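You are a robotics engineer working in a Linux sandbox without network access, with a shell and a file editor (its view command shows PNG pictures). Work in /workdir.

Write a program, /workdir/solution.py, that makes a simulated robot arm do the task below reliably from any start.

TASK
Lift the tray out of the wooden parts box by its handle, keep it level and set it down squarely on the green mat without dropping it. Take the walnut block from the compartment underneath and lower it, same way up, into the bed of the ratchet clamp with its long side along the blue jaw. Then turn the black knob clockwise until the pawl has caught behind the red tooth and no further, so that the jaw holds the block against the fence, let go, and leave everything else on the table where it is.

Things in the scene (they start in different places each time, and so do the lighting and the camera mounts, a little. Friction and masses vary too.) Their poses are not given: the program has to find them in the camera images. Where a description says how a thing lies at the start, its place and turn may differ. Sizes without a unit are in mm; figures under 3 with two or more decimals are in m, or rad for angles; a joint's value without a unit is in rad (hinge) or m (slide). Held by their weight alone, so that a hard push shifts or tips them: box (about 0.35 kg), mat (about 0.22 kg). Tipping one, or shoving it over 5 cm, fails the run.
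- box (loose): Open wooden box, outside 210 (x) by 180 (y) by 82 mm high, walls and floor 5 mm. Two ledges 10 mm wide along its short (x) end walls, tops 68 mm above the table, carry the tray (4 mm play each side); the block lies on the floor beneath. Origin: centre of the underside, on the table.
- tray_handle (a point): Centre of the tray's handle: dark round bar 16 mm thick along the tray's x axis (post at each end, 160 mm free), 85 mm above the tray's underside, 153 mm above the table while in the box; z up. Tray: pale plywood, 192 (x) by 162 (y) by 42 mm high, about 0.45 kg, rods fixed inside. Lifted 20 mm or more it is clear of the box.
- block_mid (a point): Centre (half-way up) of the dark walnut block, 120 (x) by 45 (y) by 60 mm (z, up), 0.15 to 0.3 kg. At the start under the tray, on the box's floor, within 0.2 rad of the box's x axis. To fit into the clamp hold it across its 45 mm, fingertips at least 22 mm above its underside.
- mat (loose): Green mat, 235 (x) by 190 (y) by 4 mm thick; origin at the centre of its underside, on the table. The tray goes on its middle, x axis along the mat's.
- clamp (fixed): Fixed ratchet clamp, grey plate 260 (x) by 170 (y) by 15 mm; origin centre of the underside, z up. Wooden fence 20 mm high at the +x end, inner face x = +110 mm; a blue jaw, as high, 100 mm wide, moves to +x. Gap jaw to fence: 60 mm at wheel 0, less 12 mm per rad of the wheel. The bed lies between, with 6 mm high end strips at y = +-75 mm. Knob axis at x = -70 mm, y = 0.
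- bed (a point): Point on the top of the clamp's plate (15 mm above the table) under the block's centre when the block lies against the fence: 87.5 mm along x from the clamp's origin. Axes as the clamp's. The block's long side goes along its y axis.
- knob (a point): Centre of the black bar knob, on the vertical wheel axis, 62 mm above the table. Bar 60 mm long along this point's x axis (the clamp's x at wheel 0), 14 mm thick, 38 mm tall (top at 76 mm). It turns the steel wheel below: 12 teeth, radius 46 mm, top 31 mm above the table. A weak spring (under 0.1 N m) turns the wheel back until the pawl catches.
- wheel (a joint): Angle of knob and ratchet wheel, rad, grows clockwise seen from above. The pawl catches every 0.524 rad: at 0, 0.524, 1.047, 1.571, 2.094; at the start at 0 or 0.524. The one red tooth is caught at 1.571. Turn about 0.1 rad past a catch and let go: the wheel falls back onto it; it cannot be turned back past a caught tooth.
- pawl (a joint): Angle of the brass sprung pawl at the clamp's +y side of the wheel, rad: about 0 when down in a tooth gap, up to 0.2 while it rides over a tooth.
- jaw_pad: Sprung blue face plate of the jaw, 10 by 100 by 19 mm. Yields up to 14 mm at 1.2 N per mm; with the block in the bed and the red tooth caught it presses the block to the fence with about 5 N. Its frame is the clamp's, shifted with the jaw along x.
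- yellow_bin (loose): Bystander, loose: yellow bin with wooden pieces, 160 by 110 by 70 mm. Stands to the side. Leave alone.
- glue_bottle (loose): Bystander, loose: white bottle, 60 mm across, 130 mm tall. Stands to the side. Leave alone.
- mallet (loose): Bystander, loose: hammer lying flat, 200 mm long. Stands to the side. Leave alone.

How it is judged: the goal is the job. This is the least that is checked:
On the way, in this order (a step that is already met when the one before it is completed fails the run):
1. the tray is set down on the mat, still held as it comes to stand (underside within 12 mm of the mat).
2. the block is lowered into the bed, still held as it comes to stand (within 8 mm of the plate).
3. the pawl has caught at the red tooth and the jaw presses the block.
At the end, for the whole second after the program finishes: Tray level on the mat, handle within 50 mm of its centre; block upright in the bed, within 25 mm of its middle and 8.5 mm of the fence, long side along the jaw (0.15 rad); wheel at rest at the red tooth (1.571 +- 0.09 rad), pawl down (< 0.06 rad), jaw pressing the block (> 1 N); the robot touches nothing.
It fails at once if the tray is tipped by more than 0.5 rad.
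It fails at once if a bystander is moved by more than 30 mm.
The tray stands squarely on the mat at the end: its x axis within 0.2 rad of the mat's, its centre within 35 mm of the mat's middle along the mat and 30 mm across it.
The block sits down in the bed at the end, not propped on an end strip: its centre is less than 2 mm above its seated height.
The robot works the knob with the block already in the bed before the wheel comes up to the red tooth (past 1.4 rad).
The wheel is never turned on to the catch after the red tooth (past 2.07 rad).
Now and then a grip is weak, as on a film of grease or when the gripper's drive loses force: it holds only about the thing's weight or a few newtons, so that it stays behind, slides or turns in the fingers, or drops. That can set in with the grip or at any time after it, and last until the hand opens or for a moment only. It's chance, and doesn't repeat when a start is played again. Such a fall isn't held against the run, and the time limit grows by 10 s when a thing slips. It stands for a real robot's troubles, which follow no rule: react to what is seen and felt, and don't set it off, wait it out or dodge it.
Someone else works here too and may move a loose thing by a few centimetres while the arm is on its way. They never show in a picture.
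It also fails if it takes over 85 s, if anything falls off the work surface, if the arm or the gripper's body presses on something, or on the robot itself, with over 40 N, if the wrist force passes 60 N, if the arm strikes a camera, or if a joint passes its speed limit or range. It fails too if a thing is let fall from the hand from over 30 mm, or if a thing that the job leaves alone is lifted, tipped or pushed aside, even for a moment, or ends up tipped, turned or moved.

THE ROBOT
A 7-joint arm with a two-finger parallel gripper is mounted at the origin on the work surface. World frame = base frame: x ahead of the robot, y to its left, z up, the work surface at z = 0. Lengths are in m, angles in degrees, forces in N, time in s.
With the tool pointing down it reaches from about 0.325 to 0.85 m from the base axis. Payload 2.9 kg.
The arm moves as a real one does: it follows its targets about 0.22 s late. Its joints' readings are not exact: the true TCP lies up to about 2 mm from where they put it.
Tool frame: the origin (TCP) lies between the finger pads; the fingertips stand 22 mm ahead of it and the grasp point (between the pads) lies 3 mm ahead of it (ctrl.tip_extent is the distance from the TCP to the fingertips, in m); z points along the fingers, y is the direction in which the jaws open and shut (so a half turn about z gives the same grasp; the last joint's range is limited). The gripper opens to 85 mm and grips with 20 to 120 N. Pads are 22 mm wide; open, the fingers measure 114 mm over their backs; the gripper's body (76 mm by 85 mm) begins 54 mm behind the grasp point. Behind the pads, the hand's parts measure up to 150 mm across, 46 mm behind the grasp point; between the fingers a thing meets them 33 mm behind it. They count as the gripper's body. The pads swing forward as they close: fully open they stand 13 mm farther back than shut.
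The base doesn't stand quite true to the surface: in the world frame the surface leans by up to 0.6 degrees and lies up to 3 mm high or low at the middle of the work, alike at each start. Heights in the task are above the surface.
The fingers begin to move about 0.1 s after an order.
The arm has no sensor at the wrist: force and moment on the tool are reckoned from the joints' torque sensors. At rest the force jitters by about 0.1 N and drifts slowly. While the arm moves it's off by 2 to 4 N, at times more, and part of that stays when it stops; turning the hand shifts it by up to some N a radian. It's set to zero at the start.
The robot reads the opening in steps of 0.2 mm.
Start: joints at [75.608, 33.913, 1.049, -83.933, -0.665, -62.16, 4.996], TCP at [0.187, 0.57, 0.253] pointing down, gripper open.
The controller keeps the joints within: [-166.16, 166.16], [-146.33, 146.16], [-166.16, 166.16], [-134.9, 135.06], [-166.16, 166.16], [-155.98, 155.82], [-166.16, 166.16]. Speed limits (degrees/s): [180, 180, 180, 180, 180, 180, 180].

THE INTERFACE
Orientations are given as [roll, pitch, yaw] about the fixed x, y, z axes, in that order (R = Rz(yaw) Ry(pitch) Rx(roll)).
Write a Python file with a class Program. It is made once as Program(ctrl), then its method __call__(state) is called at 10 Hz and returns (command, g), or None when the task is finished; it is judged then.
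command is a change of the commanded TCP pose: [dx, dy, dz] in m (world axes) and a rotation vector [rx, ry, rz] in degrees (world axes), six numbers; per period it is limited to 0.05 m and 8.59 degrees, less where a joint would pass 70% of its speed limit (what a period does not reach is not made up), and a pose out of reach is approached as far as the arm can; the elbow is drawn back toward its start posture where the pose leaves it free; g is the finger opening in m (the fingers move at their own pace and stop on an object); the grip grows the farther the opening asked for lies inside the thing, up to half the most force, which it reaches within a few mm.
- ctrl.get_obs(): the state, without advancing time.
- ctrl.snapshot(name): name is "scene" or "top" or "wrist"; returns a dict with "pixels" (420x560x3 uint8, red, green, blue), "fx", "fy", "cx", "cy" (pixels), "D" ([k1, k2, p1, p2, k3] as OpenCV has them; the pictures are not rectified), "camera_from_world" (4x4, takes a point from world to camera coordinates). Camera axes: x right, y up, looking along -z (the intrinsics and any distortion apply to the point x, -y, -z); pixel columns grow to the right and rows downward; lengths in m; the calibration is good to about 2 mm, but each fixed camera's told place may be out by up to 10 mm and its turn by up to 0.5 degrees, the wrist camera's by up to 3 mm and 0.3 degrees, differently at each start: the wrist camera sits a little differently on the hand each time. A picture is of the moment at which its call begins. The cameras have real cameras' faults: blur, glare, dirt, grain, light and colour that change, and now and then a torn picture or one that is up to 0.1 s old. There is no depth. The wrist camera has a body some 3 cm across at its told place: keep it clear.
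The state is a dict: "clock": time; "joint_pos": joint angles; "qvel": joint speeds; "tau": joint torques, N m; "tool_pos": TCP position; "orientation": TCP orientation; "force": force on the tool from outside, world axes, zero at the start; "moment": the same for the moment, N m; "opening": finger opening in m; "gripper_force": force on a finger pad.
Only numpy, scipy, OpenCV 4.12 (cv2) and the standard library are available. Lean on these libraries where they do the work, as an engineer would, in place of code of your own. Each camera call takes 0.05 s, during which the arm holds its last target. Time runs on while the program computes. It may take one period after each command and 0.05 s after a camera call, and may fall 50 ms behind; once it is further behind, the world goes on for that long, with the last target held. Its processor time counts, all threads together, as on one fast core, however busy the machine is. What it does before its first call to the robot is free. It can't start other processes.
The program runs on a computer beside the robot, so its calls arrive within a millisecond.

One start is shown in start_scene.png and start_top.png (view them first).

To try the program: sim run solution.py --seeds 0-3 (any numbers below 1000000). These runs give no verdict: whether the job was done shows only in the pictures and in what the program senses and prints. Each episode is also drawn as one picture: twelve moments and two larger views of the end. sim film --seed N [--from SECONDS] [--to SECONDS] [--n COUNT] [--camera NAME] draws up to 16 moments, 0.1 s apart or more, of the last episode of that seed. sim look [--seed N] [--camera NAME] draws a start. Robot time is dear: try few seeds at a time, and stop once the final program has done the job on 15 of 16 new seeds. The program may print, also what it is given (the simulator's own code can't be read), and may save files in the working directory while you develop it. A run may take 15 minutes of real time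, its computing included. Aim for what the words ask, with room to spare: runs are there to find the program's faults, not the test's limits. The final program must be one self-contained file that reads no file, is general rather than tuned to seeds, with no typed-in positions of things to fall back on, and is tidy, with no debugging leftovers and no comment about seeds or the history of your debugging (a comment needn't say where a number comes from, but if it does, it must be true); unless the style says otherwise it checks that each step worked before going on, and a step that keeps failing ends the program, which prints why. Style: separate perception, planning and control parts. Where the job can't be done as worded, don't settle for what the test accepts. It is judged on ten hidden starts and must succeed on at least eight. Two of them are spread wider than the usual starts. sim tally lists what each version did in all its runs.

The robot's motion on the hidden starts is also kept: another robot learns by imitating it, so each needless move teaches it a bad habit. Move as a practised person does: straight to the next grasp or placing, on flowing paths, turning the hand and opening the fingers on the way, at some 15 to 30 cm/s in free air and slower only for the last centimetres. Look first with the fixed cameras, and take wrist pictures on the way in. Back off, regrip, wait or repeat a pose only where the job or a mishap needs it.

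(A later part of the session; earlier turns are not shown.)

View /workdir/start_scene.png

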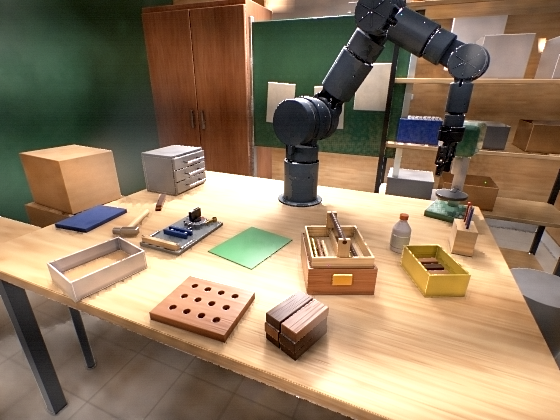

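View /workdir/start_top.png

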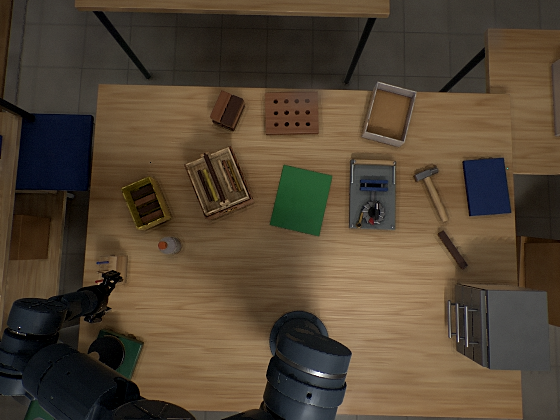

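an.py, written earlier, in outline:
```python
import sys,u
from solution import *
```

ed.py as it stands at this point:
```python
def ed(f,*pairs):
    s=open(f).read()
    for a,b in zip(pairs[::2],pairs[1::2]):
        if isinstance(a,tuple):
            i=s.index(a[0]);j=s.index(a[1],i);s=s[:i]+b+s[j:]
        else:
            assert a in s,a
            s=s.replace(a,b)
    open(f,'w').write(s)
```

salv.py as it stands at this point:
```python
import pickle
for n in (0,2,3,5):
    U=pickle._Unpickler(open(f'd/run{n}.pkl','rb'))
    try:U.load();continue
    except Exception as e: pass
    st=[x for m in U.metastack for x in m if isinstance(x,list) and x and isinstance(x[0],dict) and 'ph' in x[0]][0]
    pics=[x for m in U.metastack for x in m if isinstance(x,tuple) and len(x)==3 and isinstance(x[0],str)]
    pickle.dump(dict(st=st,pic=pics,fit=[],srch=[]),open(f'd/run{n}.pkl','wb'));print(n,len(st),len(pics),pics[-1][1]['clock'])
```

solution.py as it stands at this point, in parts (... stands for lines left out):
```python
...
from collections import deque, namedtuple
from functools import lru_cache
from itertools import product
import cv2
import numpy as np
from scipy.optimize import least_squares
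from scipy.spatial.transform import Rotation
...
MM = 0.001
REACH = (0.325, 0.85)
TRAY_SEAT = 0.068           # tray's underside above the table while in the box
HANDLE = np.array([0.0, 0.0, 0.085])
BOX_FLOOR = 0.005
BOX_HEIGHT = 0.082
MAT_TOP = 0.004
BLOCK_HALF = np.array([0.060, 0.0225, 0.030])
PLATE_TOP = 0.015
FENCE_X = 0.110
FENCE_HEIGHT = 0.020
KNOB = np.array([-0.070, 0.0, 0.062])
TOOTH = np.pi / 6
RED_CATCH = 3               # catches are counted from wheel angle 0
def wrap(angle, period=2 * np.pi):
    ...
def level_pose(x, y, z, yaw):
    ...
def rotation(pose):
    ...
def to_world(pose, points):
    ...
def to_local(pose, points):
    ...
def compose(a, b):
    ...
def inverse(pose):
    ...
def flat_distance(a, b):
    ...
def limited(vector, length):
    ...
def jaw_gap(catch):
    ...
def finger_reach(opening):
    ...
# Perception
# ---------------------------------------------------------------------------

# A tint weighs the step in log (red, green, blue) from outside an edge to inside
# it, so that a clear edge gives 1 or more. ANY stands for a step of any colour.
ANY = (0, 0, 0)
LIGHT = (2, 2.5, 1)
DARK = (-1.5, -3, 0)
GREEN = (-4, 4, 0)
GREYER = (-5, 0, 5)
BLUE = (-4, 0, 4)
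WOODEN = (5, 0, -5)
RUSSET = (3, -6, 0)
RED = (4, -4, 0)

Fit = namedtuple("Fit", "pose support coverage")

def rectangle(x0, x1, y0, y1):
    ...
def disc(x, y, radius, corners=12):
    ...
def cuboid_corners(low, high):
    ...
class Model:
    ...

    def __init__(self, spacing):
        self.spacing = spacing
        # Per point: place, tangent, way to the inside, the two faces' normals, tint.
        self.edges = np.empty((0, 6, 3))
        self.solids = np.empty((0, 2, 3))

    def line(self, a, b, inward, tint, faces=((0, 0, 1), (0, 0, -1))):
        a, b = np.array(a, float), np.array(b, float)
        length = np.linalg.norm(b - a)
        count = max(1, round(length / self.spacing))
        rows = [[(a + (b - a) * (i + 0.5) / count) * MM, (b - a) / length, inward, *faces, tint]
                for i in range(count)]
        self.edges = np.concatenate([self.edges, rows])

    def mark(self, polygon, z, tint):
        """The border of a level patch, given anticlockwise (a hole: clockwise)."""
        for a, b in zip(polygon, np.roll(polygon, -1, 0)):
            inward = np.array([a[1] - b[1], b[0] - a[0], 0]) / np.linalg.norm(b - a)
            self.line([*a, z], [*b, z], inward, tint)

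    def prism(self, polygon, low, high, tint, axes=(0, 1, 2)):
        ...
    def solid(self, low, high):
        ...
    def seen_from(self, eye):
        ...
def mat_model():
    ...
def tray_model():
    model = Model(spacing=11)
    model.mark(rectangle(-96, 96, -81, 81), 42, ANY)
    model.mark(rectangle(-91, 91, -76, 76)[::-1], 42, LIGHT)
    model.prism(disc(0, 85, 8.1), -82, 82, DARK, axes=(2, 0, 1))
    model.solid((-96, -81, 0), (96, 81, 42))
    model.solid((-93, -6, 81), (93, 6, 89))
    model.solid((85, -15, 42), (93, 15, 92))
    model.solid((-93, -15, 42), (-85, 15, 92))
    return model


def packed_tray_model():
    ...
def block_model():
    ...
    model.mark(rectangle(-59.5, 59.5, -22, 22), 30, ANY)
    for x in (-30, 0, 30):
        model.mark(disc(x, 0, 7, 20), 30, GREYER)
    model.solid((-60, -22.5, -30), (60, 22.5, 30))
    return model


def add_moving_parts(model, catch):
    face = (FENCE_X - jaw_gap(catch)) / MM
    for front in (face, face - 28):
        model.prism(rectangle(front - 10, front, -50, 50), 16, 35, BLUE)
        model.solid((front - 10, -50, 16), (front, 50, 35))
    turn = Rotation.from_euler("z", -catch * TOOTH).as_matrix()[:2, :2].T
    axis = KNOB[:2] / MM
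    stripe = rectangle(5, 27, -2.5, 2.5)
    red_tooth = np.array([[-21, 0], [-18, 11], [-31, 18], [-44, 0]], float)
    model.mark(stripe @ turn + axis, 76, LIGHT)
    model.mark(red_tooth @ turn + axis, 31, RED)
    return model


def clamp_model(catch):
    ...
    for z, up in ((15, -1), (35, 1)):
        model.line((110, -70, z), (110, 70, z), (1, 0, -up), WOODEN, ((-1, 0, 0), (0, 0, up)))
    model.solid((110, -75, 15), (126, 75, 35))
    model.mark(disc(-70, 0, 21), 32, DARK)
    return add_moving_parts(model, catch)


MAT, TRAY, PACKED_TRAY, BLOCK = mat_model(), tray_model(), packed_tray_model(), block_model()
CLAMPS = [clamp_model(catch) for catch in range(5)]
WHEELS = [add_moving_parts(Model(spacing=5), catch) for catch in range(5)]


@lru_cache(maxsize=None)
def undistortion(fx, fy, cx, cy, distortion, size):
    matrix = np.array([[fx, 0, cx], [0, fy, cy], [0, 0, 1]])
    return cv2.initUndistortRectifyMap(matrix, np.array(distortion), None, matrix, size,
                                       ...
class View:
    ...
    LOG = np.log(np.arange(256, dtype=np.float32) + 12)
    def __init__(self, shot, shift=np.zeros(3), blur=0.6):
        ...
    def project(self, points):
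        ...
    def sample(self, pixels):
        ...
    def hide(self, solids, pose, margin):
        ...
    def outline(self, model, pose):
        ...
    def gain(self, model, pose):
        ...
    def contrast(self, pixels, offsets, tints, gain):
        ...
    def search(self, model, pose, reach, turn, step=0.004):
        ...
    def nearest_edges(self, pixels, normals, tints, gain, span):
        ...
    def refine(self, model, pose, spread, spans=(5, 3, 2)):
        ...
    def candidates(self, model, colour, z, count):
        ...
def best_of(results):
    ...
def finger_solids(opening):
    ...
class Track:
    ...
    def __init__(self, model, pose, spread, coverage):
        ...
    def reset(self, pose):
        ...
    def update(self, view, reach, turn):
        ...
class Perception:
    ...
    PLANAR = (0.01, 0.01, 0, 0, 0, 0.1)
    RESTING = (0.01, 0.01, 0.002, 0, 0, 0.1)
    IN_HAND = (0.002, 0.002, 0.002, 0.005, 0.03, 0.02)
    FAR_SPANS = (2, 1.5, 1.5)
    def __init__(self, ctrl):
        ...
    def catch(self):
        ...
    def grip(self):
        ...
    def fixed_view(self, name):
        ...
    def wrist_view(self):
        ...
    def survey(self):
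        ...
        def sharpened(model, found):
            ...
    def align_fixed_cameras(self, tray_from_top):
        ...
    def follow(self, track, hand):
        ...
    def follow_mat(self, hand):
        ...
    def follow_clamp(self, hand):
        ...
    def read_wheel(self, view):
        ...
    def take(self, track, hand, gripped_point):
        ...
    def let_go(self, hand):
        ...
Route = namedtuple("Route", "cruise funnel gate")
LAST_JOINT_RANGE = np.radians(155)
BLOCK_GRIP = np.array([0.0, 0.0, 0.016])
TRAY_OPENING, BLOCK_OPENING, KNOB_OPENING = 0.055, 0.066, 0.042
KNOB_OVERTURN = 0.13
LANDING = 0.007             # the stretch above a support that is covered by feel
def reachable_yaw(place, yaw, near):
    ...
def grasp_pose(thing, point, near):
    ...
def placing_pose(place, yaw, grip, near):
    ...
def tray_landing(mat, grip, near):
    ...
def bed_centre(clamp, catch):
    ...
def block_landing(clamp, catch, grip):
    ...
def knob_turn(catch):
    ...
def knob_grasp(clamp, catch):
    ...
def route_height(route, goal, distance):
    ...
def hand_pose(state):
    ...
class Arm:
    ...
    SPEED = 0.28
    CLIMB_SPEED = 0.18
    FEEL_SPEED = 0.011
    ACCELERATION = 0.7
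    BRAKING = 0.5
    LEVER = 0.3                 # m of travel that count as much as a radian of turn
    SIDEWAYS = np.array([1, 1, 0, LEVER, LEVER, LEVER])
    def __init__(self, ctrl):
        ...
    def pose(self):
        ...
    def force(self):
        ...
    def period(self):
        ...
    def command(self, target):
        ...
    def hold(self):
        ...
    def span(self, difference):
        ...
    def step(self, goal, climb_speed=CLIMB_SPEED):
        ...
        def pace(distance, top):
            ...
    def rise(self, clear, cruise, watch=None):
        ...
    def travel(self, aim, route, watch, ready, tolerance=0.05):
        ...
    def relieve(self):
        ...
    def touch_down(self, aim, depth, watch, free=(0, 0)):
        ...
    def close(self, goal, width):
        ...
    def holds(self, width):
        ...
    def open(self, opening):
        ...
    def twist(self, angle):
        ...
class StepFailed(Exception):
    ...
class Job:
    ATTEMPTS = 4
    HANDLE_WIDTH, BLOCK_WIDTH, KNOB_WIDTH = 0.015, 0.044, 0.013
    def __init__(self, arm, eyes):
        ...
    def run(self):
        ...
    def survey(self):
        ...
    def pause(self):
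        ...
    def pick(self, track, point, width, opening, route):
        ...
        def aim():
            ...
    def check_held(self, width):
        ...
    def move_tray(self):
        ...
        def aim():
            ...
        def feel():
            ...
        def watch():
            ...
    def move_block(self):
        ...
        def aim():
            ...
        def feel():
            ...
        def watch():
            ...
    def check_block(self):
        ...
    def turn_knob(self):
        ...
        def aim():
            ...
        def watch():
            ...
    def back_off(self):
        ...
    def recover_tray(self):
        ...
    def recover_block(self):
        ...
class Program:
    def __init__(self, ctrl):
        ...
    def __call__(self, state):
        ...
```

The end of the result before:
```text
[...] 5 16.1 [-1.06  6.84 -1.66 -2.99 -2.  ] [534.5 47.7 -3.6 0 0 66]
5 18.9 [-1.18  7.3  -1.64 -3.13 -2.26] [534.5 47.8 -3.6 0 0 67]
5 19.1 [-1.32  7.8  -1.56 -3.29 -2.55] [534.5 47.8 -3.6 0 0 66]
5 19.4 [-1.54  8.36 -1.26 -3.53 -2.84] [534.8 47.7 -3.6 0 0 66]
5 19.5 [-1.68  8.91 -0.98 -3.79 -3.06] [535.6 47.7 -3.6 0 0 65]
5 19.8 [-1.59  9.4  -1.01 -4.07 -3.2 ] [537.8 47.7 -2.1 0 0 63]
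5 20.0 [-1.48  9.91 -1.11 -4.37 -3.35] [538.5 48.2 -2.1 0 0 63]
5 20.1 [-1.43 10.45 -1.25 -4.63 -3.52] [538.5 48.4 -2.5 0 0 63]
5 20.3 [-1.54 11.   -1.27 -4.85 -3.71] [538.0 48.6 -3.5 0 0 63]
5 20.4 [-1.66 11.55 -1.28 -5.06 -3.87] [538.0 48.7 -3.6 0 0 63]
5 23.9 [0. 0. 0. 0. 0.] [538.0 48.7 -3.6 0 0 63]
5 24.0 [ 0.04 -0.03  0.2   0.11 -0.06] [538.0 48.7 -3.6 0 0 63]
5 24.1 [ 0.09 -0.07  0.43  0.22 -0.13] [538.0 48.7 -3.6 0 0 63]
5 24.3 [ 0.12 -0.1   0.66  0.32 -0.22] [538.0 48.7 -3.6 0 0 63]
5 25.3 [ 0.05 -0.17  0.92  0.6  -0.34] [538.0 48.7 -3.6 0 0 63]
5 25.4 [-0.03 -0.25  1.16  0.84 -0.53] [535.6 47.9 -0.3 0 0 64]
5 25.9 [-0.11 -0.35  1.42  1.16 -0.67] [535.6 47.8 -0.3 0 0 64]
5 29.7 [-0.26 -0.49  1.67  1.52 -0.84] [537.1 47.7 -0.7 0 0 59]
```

```bash
cd /workdir; python3 -c "
from an import *
O=[]
for i in range(12):
    d=u.load(f'd/s{i:02d}.pkl');v=View(d['wrist']);h=hand_pose(d['st']);o=d['st']['opening']
    im=np.nan_to_num(np.exp(v.image)-12).clip(0,255)[...,::-1];im=cv2.resize((255*(im/255)**.6).astype('u1'),None,fx=4,fy=4)
    for sg in(1,-1):
      for q in v.project(to_world(h,cuboid_corners((-.011,sg*o/2,-.009),(.011,sg*(o/2+.007),.0285)))): cv2.circle(im,tuple(np.rint(q*4+1.5).astype(int).tolist()),2,(0,0,255),-1)
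    O.append(np.hstack([im[1020:1400,180:500],im[1020:1400,1280:1600]]))
cv2.imwrite('a.png',u.grid(O,3))"
```

View /workdir/a.png

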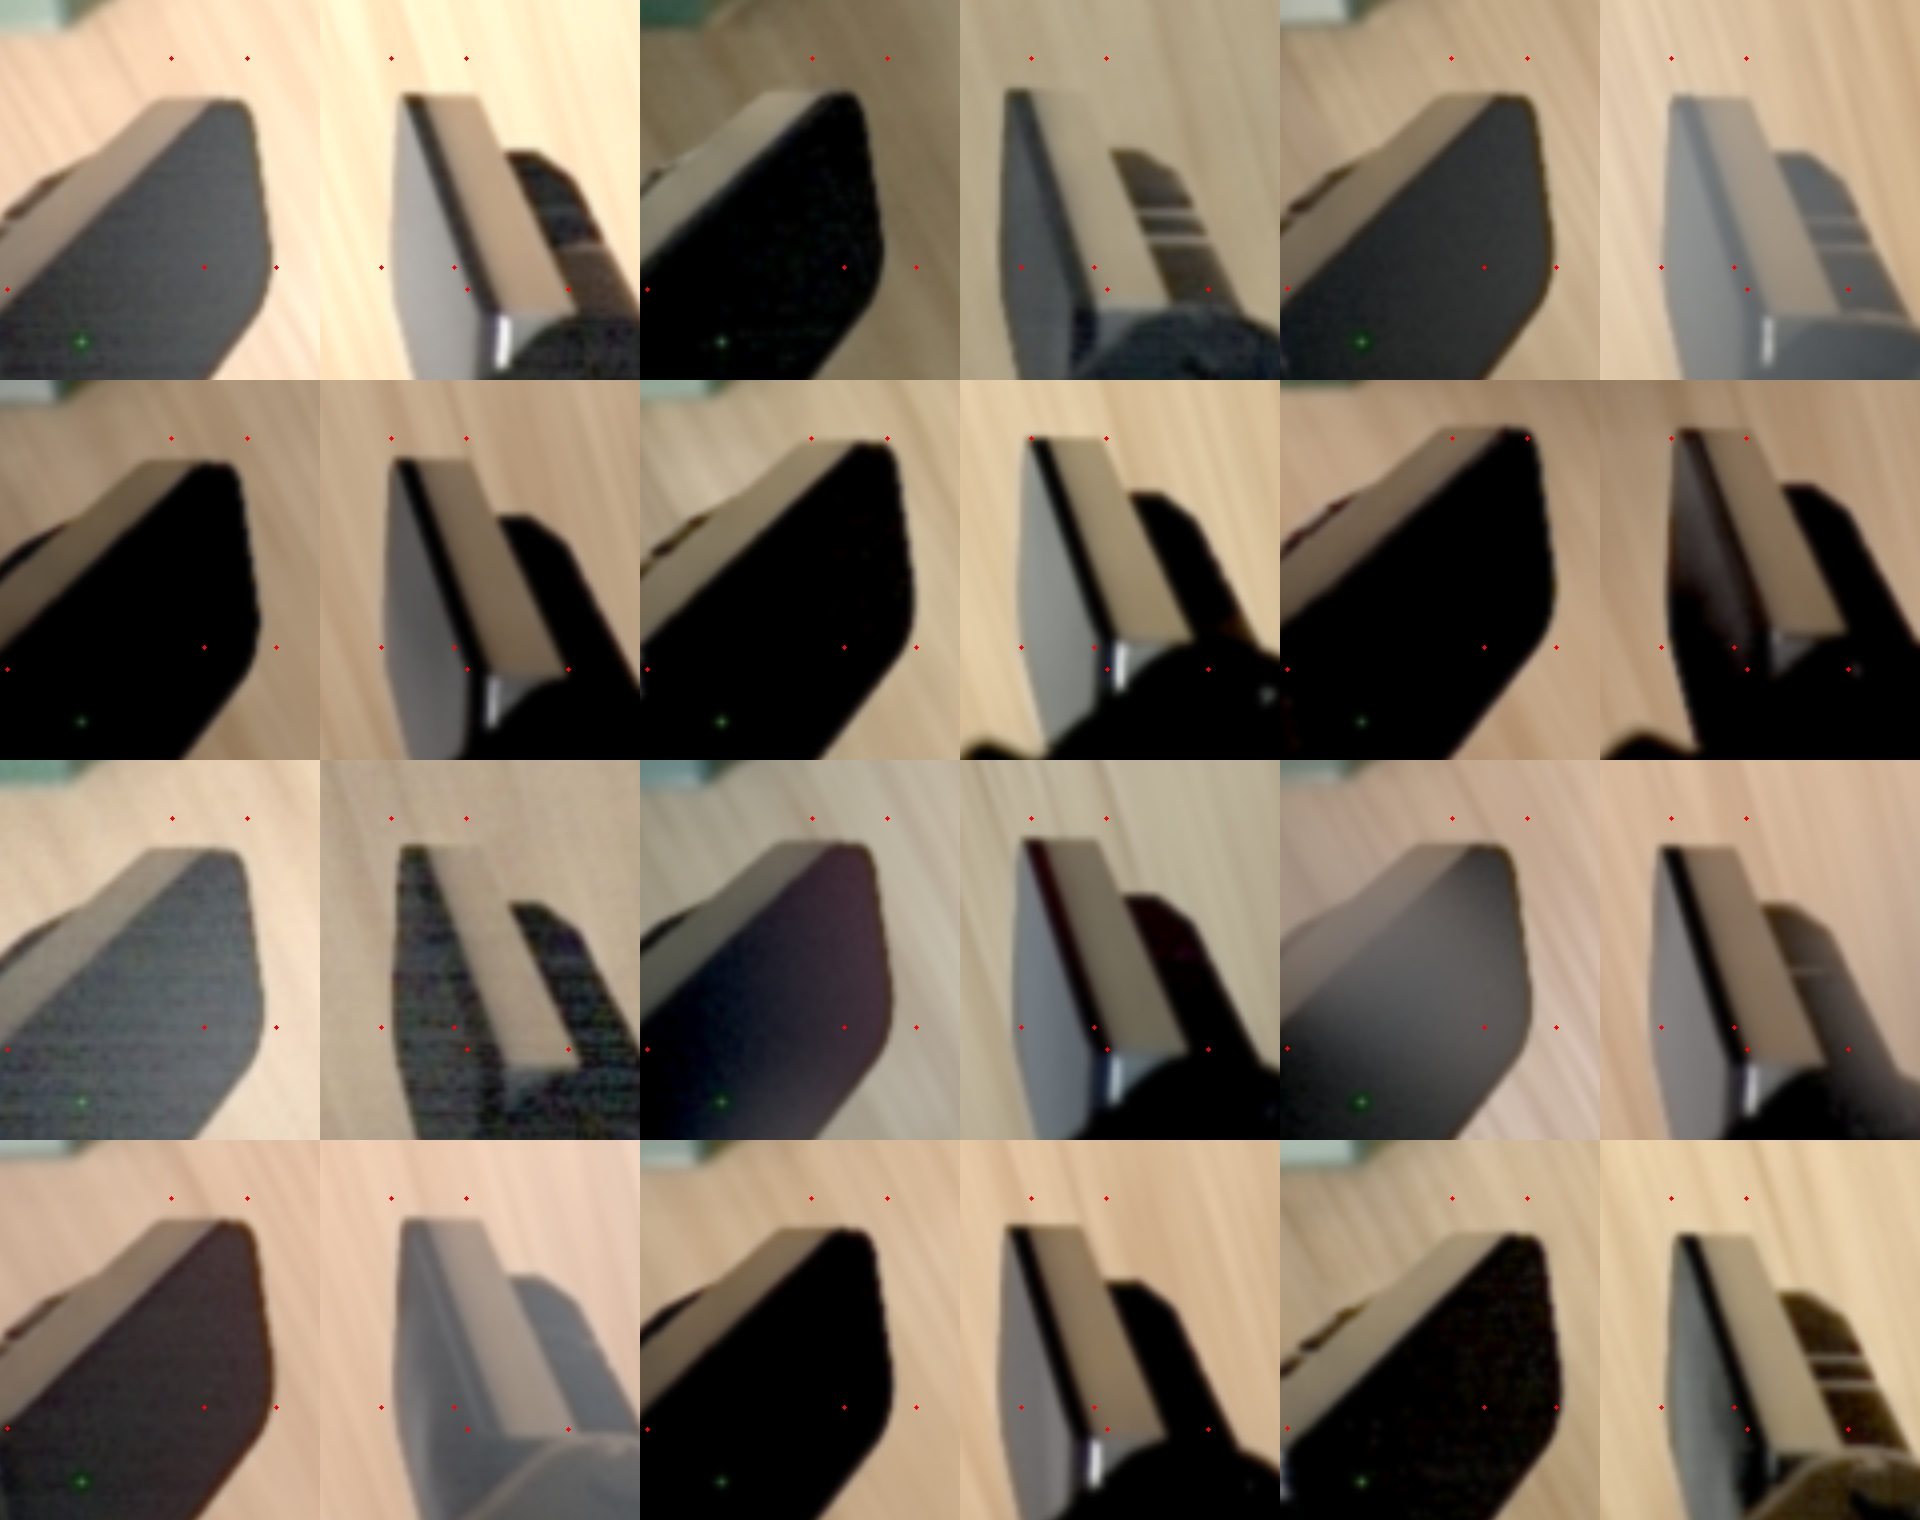

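```bash
cd /workdir; python3 - <<'E'
from ed import ed
ed('p1.py',('def add_moving','MAT, TRAY, PACKED'),'''def add_wheel_marks(model, catch):
    turn = Rotation.from_euler("z", -catch * TOOTH).as_matrix()[:2, :2].T
    axis = KNOB[:2] / MM
    stripe = rectangle(5, 27, -2.5, 2.5)
    red_tooth = np.array([[-21, 0], [-18, 11], [-31, 18], [-44, 0]], float)
    model.mark(stripe @ turn + axis, 76, WHITE)
    model.mark(red_tooth @ turn + axis, 31, RED, spacing=8)
    return model


def clamp_model(catch):
    model = Model(spacing=8)
    model.prism(rectangle(-130, 130, -85, 85), 0, 15, GREYER)
    model.solid((-130, -85, 0), (130, 85, 15))
    for z, up in ((15, -1), (35, 1)):
        model.line((110, -70, z), (110, 70, z), (1, 0, -up), WOODEN, ((-1, 0, 0), (0, 0, up)))
    model.solid((110, -75, 15), (126, 75, 35))
    face = (FENCE_X - jaw_gap(catch)) / MM
    for front in (face, face - 28):
        model.mark(rectangle(front - 10, front, -50, 50), 35, BLUE)
        model.solid((front - 10, -50, 16), (front, 50, 35))
    model.mark(disc(-70, 0, 21), 32, DARK)
    return add_wheel_marks(model, catch)


def pads_model(opening):
    """The dark faces of the open fingers' pads, in the hand's frame."""
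    model = Model(spacing=1.5)
    tip = -finger_reach(opening) / MM
    for side in (1, -1):
        face, back = side * opening / 2 / MM, side * (opening / 2 / MM + 1.5)
        model.line((-7, face, tip), (7, face, tip), (0, 0, 1), DARK)
        model.line((11, back, tip + 6), (11, back, tip + 32), (-1, 0, 0), DARK)
        model.line((-11, face, tip + 6), (-11, face, tip + 24), (1, 0, 0), DARK)
    return model


''',"add_moving_parts(Model(spacing=5)","add_wheel_marks(Model(spacing=1.5)",
"faces=((0, 0, 1), (0, 0, -1))):","faces=((0, 0, 1), (0, 0, -1)), spacing=None):","length / self.spacing","length / (spacing or self.spacing)",
"polygon, z, tint):","polygon, z, tint, spacing=None):","[*b, z], inward, tint)","[*b, z], inward, tint, spacing=spacing)",
"BLUE = (-4, 0, 4)","BLUE = (-4, 0, 4.7)\nWHITE = (0.7, 0.7, 0.7)\nYELLOW = (0, 4, -3)\nPLYWOOD = (-7, 8, 0)",
"81), 42, ANY)","81), 42, PLYWOOD)","-82, 82, DARK, axes=(2, 0, 1))","-82, 82, RUSSET, axes=(2, 0, 1))","DARK = (-1.5, -3, 0)","DARK = (-3, -1.5, 0)")
ed('p1.py',"YELLOW = (0, 4, -3)\n","")
E
cat p1.py p2.py p3.py > solution.py
cat > t2.py <<'E'
from an import *
SH={}
for i in range(16):
    d=u.load(f'd/s{i:02d}.pkl');v=View(d['wrist'],blur=1.);h=hand_pose(d['st']);m=pads_model(d['st']['opening'])
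    sc,p=v.search(m,h,.005,0,.001);f=v.refine(m,p,(.003,.003,.002,0,0,0));SH[i]=-to_local(h,f.pose[:3])
    print(i,mm(SH[i]),round(np.linalg.norm(SH[i])*1000,1),round(f.support,2))
print(np.mean(list(SH.values()),0))
for n in (0,1,2,3,4,5,6,7,11,12):
    L=u.load(f'd/run{n}.pkl');T=np.array([r['st']['clock'] for r in L['st']]);out={'tray':[],'clamp':[]};W=''
    catch=L['st'][0]['votes'].argmax();blk=None
    for c,o,s in L['pic']:
        r=L['st'][np.searchsorted(T,o['clock']+1e-6)-1];h=hand_pose(o)
        if c!='wrist':continue
        v=View(s,rotation(h).apply(SH[n]),1.);v.hide(finger_solids(o['opening']),h,.001)
        if 'tray/pick' in r['ph']:
            sc,p=v.search(TRAY,r['tray'],.056,.04);f=v.refine(TRAY,p,Perception.RESTING);out['tray'].append((*f.pose[[0,1,2,5]]*1000,f.support*100,sc*100))
        elif ('move_block/travel' in r['ph'] or 'knob' in r['ph']) and flat_distance(h,r['clamp'])<.2:
            v.hide(BLOCK.solids,compose(h,r['grip']) if r['grip'] is not None else r['block'],.002)
            sc,p=v.search(CLAMPS[catch],r['clamp'],.012,.04);f=v.refine(CLAMPS[catch],p,Perception.RESTING)
            if r['ph']!='turn_knob':out['clamp'].append((*f.pose[[0,1,2,5]]*1000,f.support*100,sc*100))
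            w=np.array([v.search(m,r['clamp'],.005,0,.0012)[0] for m in WHEELS]);k=np.sort(w);W+=f" {'E'*(r['ph']=='turn_knob')}{w.argmax()}:{(k[-1]-k[-2])*100:.0f}"
    for k,a in out.items():
        if not a: continue
        a=np.array(a);a[:,:4]-=np.median(a[-5:,:4],0);print(n,k)
        for nm,row in zip('xyzasc',a.T):print('   ',nm,' '.join(f'{x:.0f}' for x in row))
    print(W)
E
python3 t2.py
```

```text
0 [1.4 0.7 -1.7] 2.3 0.95
1 [1.3 -2.3 -0.9] 2.8 0.92
2 [1.9 0.1 0.2] 1.9 0.96
3 [-0.5 -0.1 -1.9] 2.0 0.96
4 [-0.7 -0.2 1.7] 1.8 0.93
5 [-2.2 0.5 0.7] 2.4 0.88
6 [-0.1 0.6 -2.6] 2.7 0.96
7 [-0.1 -1.1 -1.0] 1.5 0.94
8 [0.3 -1.4 -0.6] 1.6 0.95
9 [-0.1 0.9 -1.1] 1.5 0.94
10 [1.6 -2.2 0.7] 2.8 0.93
11 [2.2 0.5 0.9] 2.5 0.96
12 [-0.9 -0.1 -3.3] 3.4 0.68
13 [-0.1 1.2 -1.6] 2.0 0.96
14 [1.2 0.4 -1.1] 1.6 0.95
15 [-0.5 -2.8 -2.6] 3.9 0.85
[ 0.0003 -0.0003 -0.0009]
0 tray
    x -9 -9 -8 -8 -10 -7 13 -9 14 -9 -9 0 15
    y -0 -0 -5 -5 -5 -3 3 -2 3 -3 -2 0 4
    z 1 0 0 0 -1 2 1 -0 2 -0 0 0 -0
    a 9 5 -1 3 -4 29 -4 0 -7 0 1 3 -0
    s 53 46 29 38 28 30 39 45 34 45 44 45 46
    c 19 26 21 23 26 23 21 27 18 25 21 20 19
0 clamp
    x 15 15 12 10 10 7 9 8 7 7 6 7 7 6 6 5 5 4 4 4 4 4 3 3 -0 0 0 0 -0 3 3 -0
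    y -6 -5 -4 0 -1 -3 -1 -3 -3 -3 -4 -4 -4 -4 -4 -4 -4 -4 -3 -3 -3 -2 -1 -5 1 1 0 0 1 -0 -0 2
    z -0 1 8 3 2 -4 4 1 1 2 0 3 2 2 2 -3 -7 -6 -8 -8 -7 -7 -0 -7 5 2 1 0 3 -3 -1 7
    a 4 6 -14 9 14 -2 -3 2 5 1 2 1 2 2 4 2 2 1 2 1 0 0 -0 5 -3 0 0 -1 0 0 0 -2
    s 46 44 32 24 25 38 37 40 48 58 63 48 49 42 41 44 51 53 56 65 58 52 37 45 35 36 38 35 32 39 36 33
    c 16 17 15 16 18 16 12 14 16 20 19 19 22 20 22 21 21 24 25 25 25 22 20 17 15 15 15 16 12 12 11 11
 0:2 0:3 0:3 0:10 0:15 0:17 0:8 0:9 0:2 4:0 0:0 0:3 0:8 0:6 0:2 0:4 1:2 2:1 2:1 0:6 0:32 0:30 0:30 0:43 0:45 0:41 0:46 0:45 0:41 0:42 0:41 0:40
1 tray
    x 1 2 1 -0 -0 0 -0 0 -0 0
    y -2 -0 -0 -2 -1 -0 -0 0 0 0
    z 4 4 2 1 -0 -0 0 0 0 -0
    a -10 0 -19 -7 -2 0 2 0 -0 -0
    s 51 40 34 54 46 56 63 60 63 64
    c 18 20 30 42 44 31 30 26 25 28
1 clamp
    x 3 11 0 -1 0 1 1 1 2 1 1 2 1 1 1 1 0 0 0 -0 -0 0 0
    y 2 1 0 -1 -2 -2 -2 -1 -1 -1 -1 -1 -1 -1 -1 -1 -1 -0 -0 -0 0 0 0
    z 0 0 0 -2 -0 1 1 1 1 1 1 1 1 1 1 1 0 0 0 0 0 -0 -0
    a -9 -17 -1 1 -4 -1 -1 -0 -1 -1 -0 -1 0 0 1 1 -1 0 -1 0 -0 1 1
    s 0 98 94 80 67 65 69 70 69 68 64 66 71 73 73 70 67 63 57 56 59 62 64
    c 0 2 10 18 27 34 32 31 32 32 37 42 43 42 38 36 36 37 39 41 43 41 42
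 0:0 0:0 0:0 0:0 0:19 0:46 0:45 0:39 0:43 0:55 0:45 0:38 0:6 3:0 0:0 0:0 0:6 0:39 0:51 0:46 0:49 0:48 0:51 E3:59 E3:56
2 tray
    x 1 1 1 1 1 1 0 0 0 0 0 0 -2 -1 0 0
    y 3 -1 -1 -0 -1 -0 -0 -0 -0 -0 -0 -0 0 0 0 -0
    z 3 2 2 1 0 0 0 0 0 0 0 0 -0 0 -0 0
    a 7 -8 -6 -7 -7 -3 0 0 1 1 -1 2 -5 -4 0 1
    s 52 48 46 57 54 60 65 63 67 66 63 67 62 60 67 65
    c 26 27 32 41 45 41 45 38 33 31 32 33 34 35 36 31
2 clamp
    x 0 0 0 -0 -0 0 0 0
    y -0 -0 -0 -0 -0 0 0 0
    z 5 1 1 0 0 -0 1 -1
    a 3 -6 -3 -1 -1 0 1 0
    s 68 66 65 72 71 71 70 82
    c 25 37 43 51 47 33 28 26
 1:11 1:24 1:30 1:42 1:49 1:29 1:32 0:0
3 tray
    x 2 1 -0 0 0 -3 -0 0 0
    y -4 -2 1 -0 -0 -1 0 0 0
    z -2 -3 1 1 -1 -1 0 0 0
    a -3 -3 3 4 4 -4 0 2 -1
    s 55 43 38 42 42 53 64 61 59
    c 27 28 29 36 35 24 28 28 26

4 tray
    x -1 -1 -2 -0 -3 -5 0 0 0 -0
    y 4 -0 -1 2 1 2 0 0 -0 -0
    z 3 -4 -6 1 0 -0 0 -0 0 0
    a 15 4 2 10 5 0 -2 -1 1 1
    s 54 59 52 54 44 57 68 66 58 60
    c 28 32 37 30 28 34 42 33 32 27
4 clamp
    x 0 -0 -1 -1 -1 -0 -0 0 -2 -2 -2 -2 -2 -3 0 0 -0 0
    y -1 -2 -2 -2 -2 -2 -2 -2 -2 -1 -1 -1 -1 -0 -0 0 0 0
    z 1 0 -0 -1 -1 -2 -0 1 0 -0 0 -1 -1 -1 1 0 -0 0
    a 6 8 4 1 1 1 3 4 3 2 3 2 2 0 -1 -0 0 1
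    s 66 57 59 63 55 61 71 59 48 56 63 67 63 54 60 60 59 55
    c 36 41 42 49 38 33 32 36 41 48 41 34 34 32 31 30 28 26
 1:19 1:35 1:29 1:31 1:30 1:25 1:25 1:31 1:30 1:33 1:31 1:17 0:9 1:38 1:55 1:59 1:58 1:53 E3:51 E3:53
5 tray
    x 0 1 7 10 9 -3 49 -0 -0 0 0 0
    y 2 4 5 -1 0 -1 14 0 0 0 -0 -0
    z 1 2 2 -1 -1 -2 0 0 0 -0 0 -0
    a 5 35 -2 -10 -5 -4 1 -0 -1 0 2 0
    s 42 27 30 38 34 42 50 72 74 74 73 70
    c 23 22 27 29 24 27 28 33 31 31 27 31
5 clamp
    x 1 1 3 1 1 1 1 1 1 1 0 0 0 0 0 -0 -0 -0 -0 -0 -1 0 -1 -1 1 1
    y -5 -3 -1 -0 -1 -1 -1 -1 -1 -1 -1 -1 -1 -1 -1 -1 -1 -1 -1 -0 -0 0 0 0 -1 -1
    z -3 -2 1 1 1 0 -0 -0 -0 -0 -1 -1 -1 -1 -1 -2 -1 -1 -2 -2 -1 -1 -1 0 0 0
    a 6 9 11 3 -3 -2 -2 -2 -1 0 1 1 1 1 0 1 1 1 -1 1 0 0 -1 -3 1 1
    s 46 49 53 59 61 65 66 68 70 67 68 62 66 66 58 52 63 67 68 58 54 45 43 41 62 61
    c 27 36 43 47 48 51 47 42 41 42 36 32 26 27 30 40 45 42 35 31 35 35 30 30 33 32
 1:14 1:28 1:51 1:58 1:61 1:67 1:64 1:67 1:67 1:56 1:50 1:39 1:20 1:15 1:27 1:23 1:24 1:25 1:16 1:0 1:39 1:45 1:45 1:47 E3:53 E3:51 3:51 3:50
6 tray
    x 0 2 1 -1 -0 -0 -0 0 0 0
    y -1 2 1 -2 -1 -0 0 -0 0 0
    z 4 4 2 1 1 0 0 -0 -0 0
    a -6 2 9 -10 -3 2 0 0 -1 -0
    s 53 45 42 38 48 55 72 69 68 66
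    c 24 30 32 30 21 35 35 27 28 29
6 clamp
    x -1 0 0 0 -1 -0 0 -0 0 -0 0 -0 -0 -0 -0 0 -0 0 0 -2 -2 0
    y 6 -1 -0 -1 -2 -2 -1 -1 -1 -1 -1 -1 -1 -1 -1 -0 -0 -0 0 -0 0 0
    z 2 2 2 2 0 1 2 2 2 1 1 1 1 0 1 1 1 0 0 0 -0 -0
    a -28 -31 -6 -4 -2 -1 0 -0 0 -0 -1 0 0 -1 -1 -1 -1 -0 0 -0 0 1
    s 59 99 98 90 68 66 71 72 73 62 68 72 75 75 74 69 68 62 60 55 58 60
    c 3 2 10 16 27 29 29 29 30 35 43 46 44 40 38 37 39 39 35 34 34 36
 0:0 0:0 0:0 0:0 0:30 0:57 0:57 0:50 0:60 0:57 0:49 0:14 0:0 0:0 0:0 0:14 0:53 0:60 0:57 0:56 0:55 0:56 E3:54 E3:54
7 tray
    x 0 -1 1 -1 -0 0 0 12 -3
    y -1 -1 2 -1 -0 0 0 -3 1
    z 3 -2 2 0 1 0 -0 -0 0
    a -3 1 6 -4 -1 0 -1 0 0
    s 59 51 52 51 51 59 69 60 63
    c 27 43 40 46 48 38 34 29 29
7 clamp
    x 0 -3 -2 -1 -1 -1 -1 -1 -1 -1 -1 -0 -1 -1 -1 -1 0 0 0 0 0 -0 -0
    y -0 2 0 -0 -1 -1 -1 -1 -1 -1 -1 -1 -1 -1 -0 -0 -0 -0 -0 -0 0 0 0
    z -0 -0 1 1 0 1 1 0 0 1 1 2 0 0 0 1 1 0 0 0 -0 -0 0
    a -5 -5 -3 -3 -1 -1 -1 -0 0 0 1 -0 0 0 0 1 -2 -2 -2 -1 0 1 1
    s 0 98 92 70 71 65 70 75 71 72 60 64 65 69 67 65 65 66 64 62 61 61 62
    c 0 10 16 26 38 34 35 29 33 37 39 45 47 45 42 38 37 39 39 36 38 38 38
 0:0 0:0 0:0 1:1 0:33 0:49 0:55 0:34 0:39 0:56 0:44 0:41 0:19 0:0 0:0 0:0 0:8 0:40 0:58 0:56 0:61 0:60 0:49 E3:56 E3:54
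11 tray
    x -2 1 0 1 -7 0 0 0 -0 0 -0
    y 4 3 2 1 1 -0 0 -0 -0 0 0
    z 4 3 2 1 -1 -0 0 -0 -0 0 0
    a 5 10 10 9 1 -4 -1 1 0 1 -1
    s 42 54 53 45 39 61 66 66 63 57 63
    c 19 26 32 27 33 32 34 34 29 29 28
11 clamp
    x 0 1 1 0 0 -0 -1 -0 -0 -0 0 -0 -1 -1 -1 0 0 -0 0 0 0 -1 -1
    y -3 -2 -2 -2 -2 -2 -1 -1 -1 -1 -0 -0 -0 -0 -0 -0 -0 -0 0 -0 -0 0 0
    z 0 2 1 1 0 -1 0 0 0 -0 -0 0 1 0 1 2 1 0 0 0 0 -1 -1
    a 5 7 5 7 5 2 4 5 4 3 4 4 3 3 2 4 3 2 3 -1 -1 1 0
    s 61 61 62 66 70 66 65 73 74 71 67 65 62 67 68 68 73 68 57 55 51 54 53
    c 39 43 45 45 45 46 40 39 38 29 32 36 45 44 42 36 35 37 38 37 35 35 34
 1:14 1:12 1:24 1:37 1:43 1:47 1:41 1:47 1:40 1:25 1:28 1:32 1:32 1:27 1:29 1:17 1:0 1:33 1:51 1:54 1:46 1:51 1:50 E3:53 E3:50
12 tray
    x 1 0 -0 0 -0 -0 -0 0 -0 -0 0 0
    y 7 -1 -2 2 -2 -0 -0 -0 -0 0 0 0
    z 4 3 2 2 1 1 0 0 -0 0 -0 0
    a -0 -5 -5 14 -0 5 2 0 0 -0 -0 1
    s 34 49 47 42 46 59 64 62 64 66 64 54
    c 15 26 35 40 33 44 34 29 33 32 29 29
12 clamp
    x -3 -2 -2 -2 1 1 0 -1 -1 -1 -0 -1 -1 -0 -1 -1 -2 -1 -1 -0 0 0 -0 0
    y 5 3 12 1 -0 -1 -2 -2 -1 -1 -1 -1 -1 -1 -1 -1 -0 -0 -0 0 -0 -0 0 0
    z 2 2 2 2 2 2 1 -1 -1 2 3 -0 -2 -0 -1 -1 3 -1 -1 -0 -0 0 0 0
    a -1 -0 -2 3 3 5 7 6 5 5 6 6 6 6 5 6 5 5 3 2 -2 -2 0 1
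    s 74 79 94 95 95 78 64 61 64 69 66 63 59 64 65 72 61 73 61 56 62 63 59 56
    c 8 7 3 5 10 18 28 29 30 26 24 28 31 44 42 41 31 32 36 32 32 33 33 33
 0:0 0:0 0:0 0:0 0:0 0:0 1:9 1:28 1:34 1:19 1:10 1:30 1:37 1:28 1:26 1:20 1:12 1:0 1:44 1:47 1:52 1:53 1:52 1:50 E3:55 E3:54
```

```bash
cd /workdir; python3 an.py p 0 2 23 12
```

View /workdir/a.png

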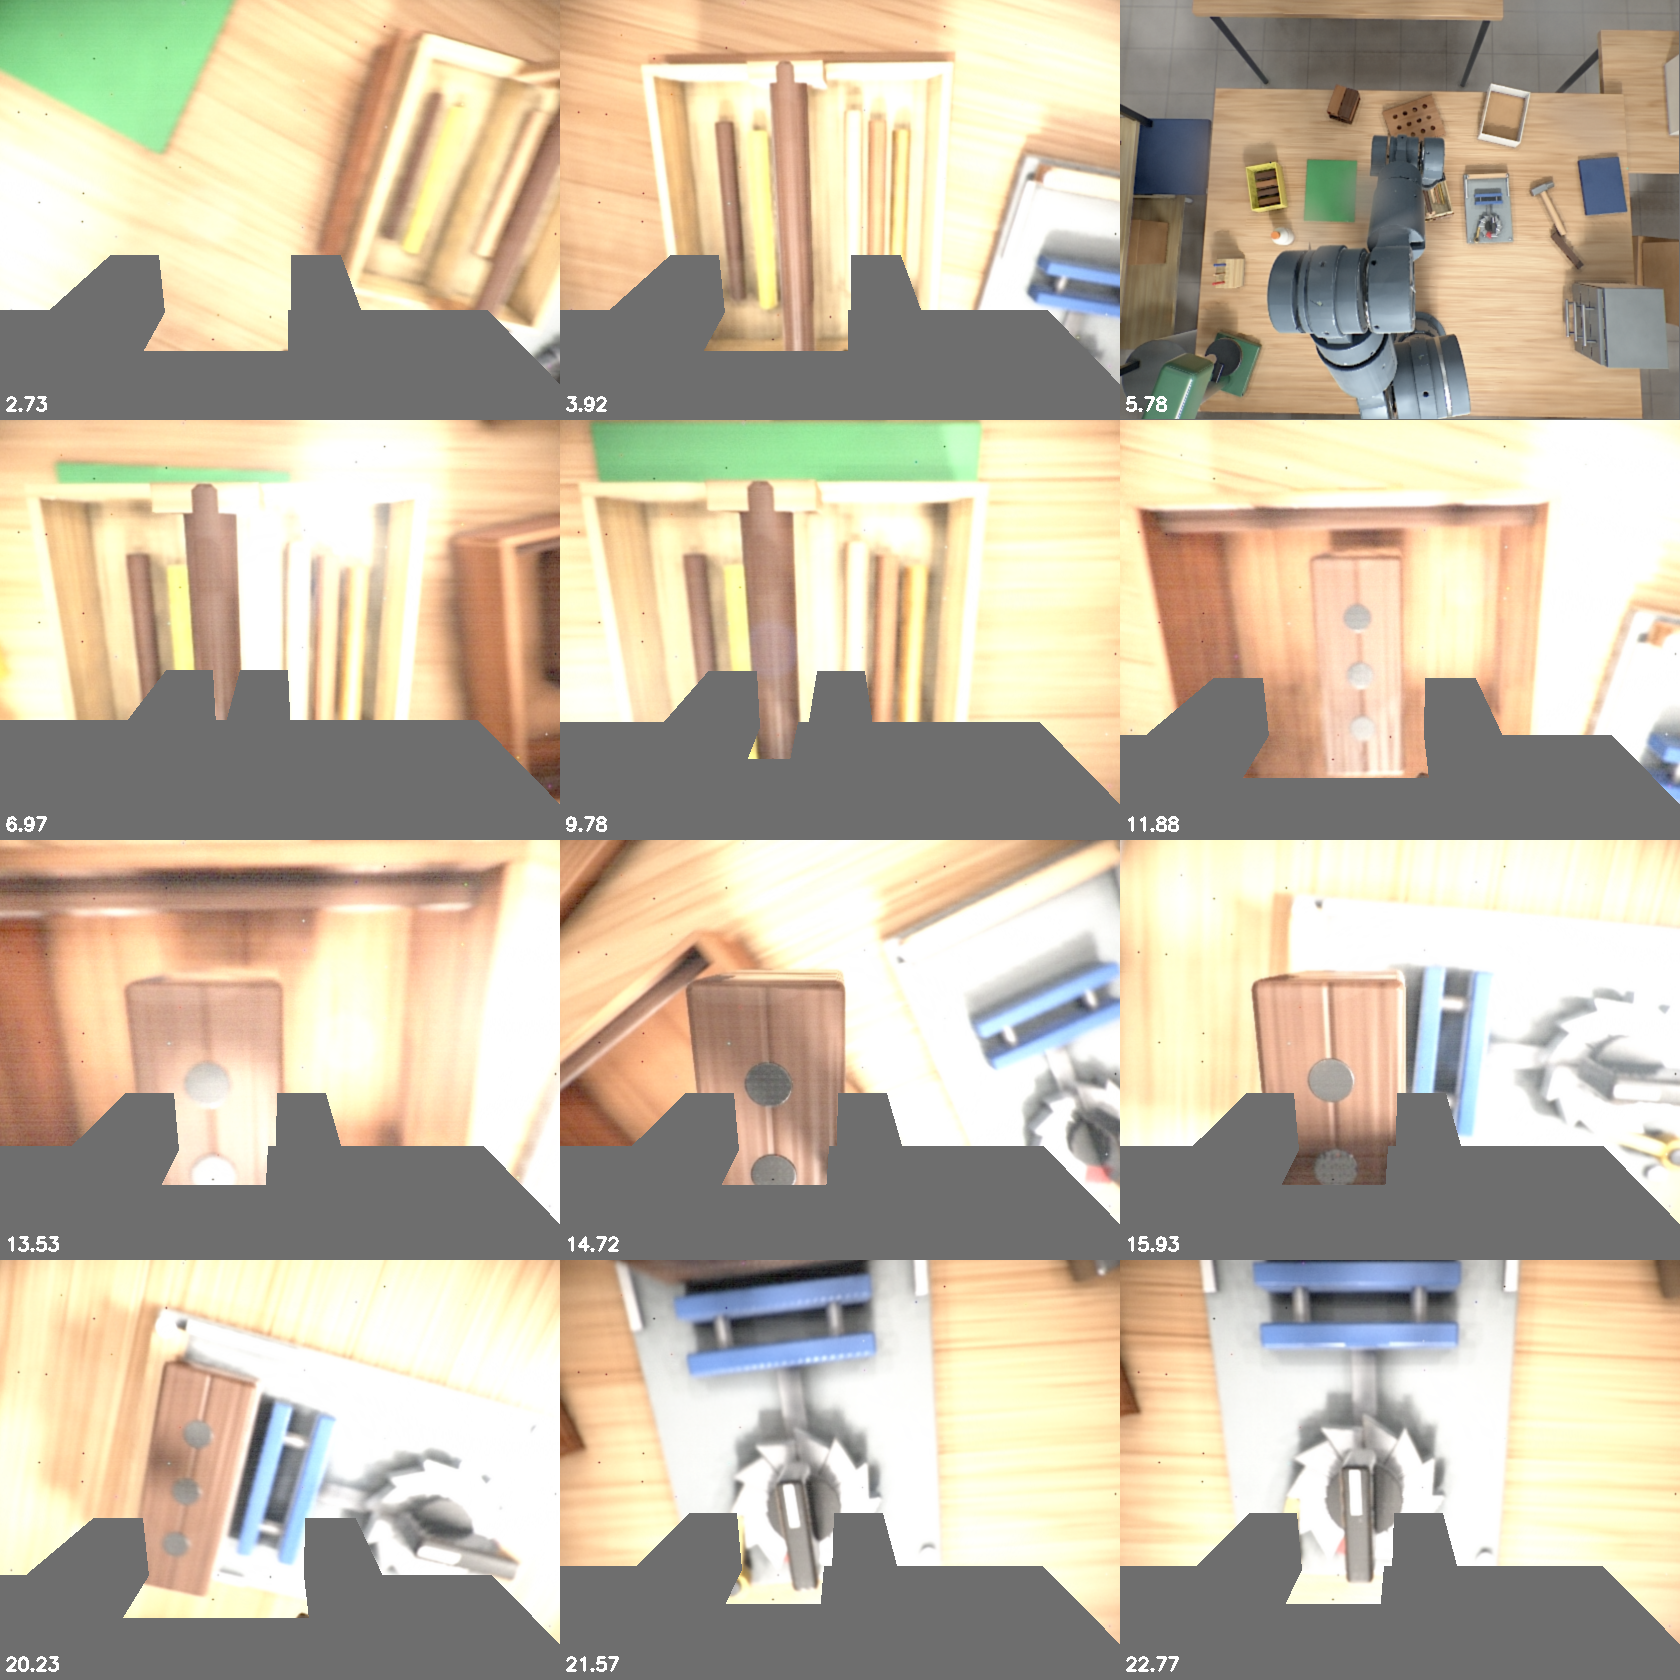

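```bash
cd /workdir; cat > t3.py <<'E'
from an import *
L=u.load('d/run0.pkl');T=np.array([r['st']['clock'] for r in L['st']]);O=[]
for t,n in((3.2,'tray'),(3.9,'tray'),(4.4,'tray'),(15.3,'clamp'),(20.2,'clamp'),(22.7,'clamp')):
    c,o,s=min(L['pic'],key=lambda p:abs(p[1]['clock']-t));r=L['st'][np.searchsorted(T,o['clock']+1e-6)-1];h=hand_pose(o)
    v=View(s,rotation(h).apply([.0011,.001,-.001]),1.);im=np.nan_to_num(np.exp(v.image)-12,nan=90).clip(0,255)[...,::-1].astype('u1').copy();v.hide(finger_solids(o['opening']),h,.001)
    m=TRAY if n=='tray' else CLAMPS[0]
    sc,p=v.search(m,r[n],.056,.04);f=v.refine(m,p,Perception.RESTING);print(mm(r[n]),mm(p),mm(f[0]),sc,f[1:],v.gain(m,p))
    P,N,Ti=v.outline(m,f[0]);px=v.project(to_world(f[0],P));off,st,vis=v.nearest_edges(px,N,Ti,v.gain(m,f[0]),4)
    for q,nn,a,b,w in zip(px,N,off,st,vis): cv2.circle(im,tuple(np.rint(q).astype(int).tolist()),2,(128,128,128) if not w else (0,0,255) if b<.5 else (0,160,0) if abs(a)<1.3 else (255,0,255),-1)
    O.append(im)
cv2.imwrite('a.png',u.grid(O,3))
E
python3 t3.py
```

View /workdir/a.png

```text
[540.9 -10.7 68.0 0 0 236] [536.9 -10.7 68.0 0 0 236] [538.3 -11.8 64.1 0 0 247] 0.23066986 (np.float64(0.3304439343904194), np.float64(0.8580645161290322)) 1.9145344495773315
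[534.6 -11.1 66.5 0 0 254] [550.6 -7.1 66.5 0 0 254] [548.7 -6.3 65.2 0 0 253] 0.18219548 (np.float64(0.4467417159170475), np.float64(0.6794871794871795)) 1.6233352422714233
[547.3 -7.6 66.7 0 0 253] [539.3 -7.6 66.7 0 0 253] [538.9 -8.4 65.9 0 0 251] 0.24669255 (np.float64(0.44550472928076673), np.float64(0.6258064516129033)) 1.479293942451477
[490.7 -259.0 7.3 0 0 65] [498.7 -255.0 7.3 0 0 65] [494.1 -257.2 -0.9 0 0 53] 0.050168913 (np.float64(0.3281425797795675), np.float64(0.8097560975609757)) 1.1593494415283203
[490.4 -256.7 6.5 0 0 58] [494.4 -256.7 6.5 0 0 58] [493.5 -257.5 5.9 0 0 62] 0.16884598 (np.float64(0.37847982134137836), np.float64(0.8415300546448088)) 1.3573709726333618
[490.5 -256.7 6.2 0 0 58] [490.5 -260.7 6.2 0 0 58] [490.4 -260.0 1.5 0 0 65] 0.13683769 (np.float64(0.37585643242145406), np.float64(0.6270270270270271)) 1.0
```

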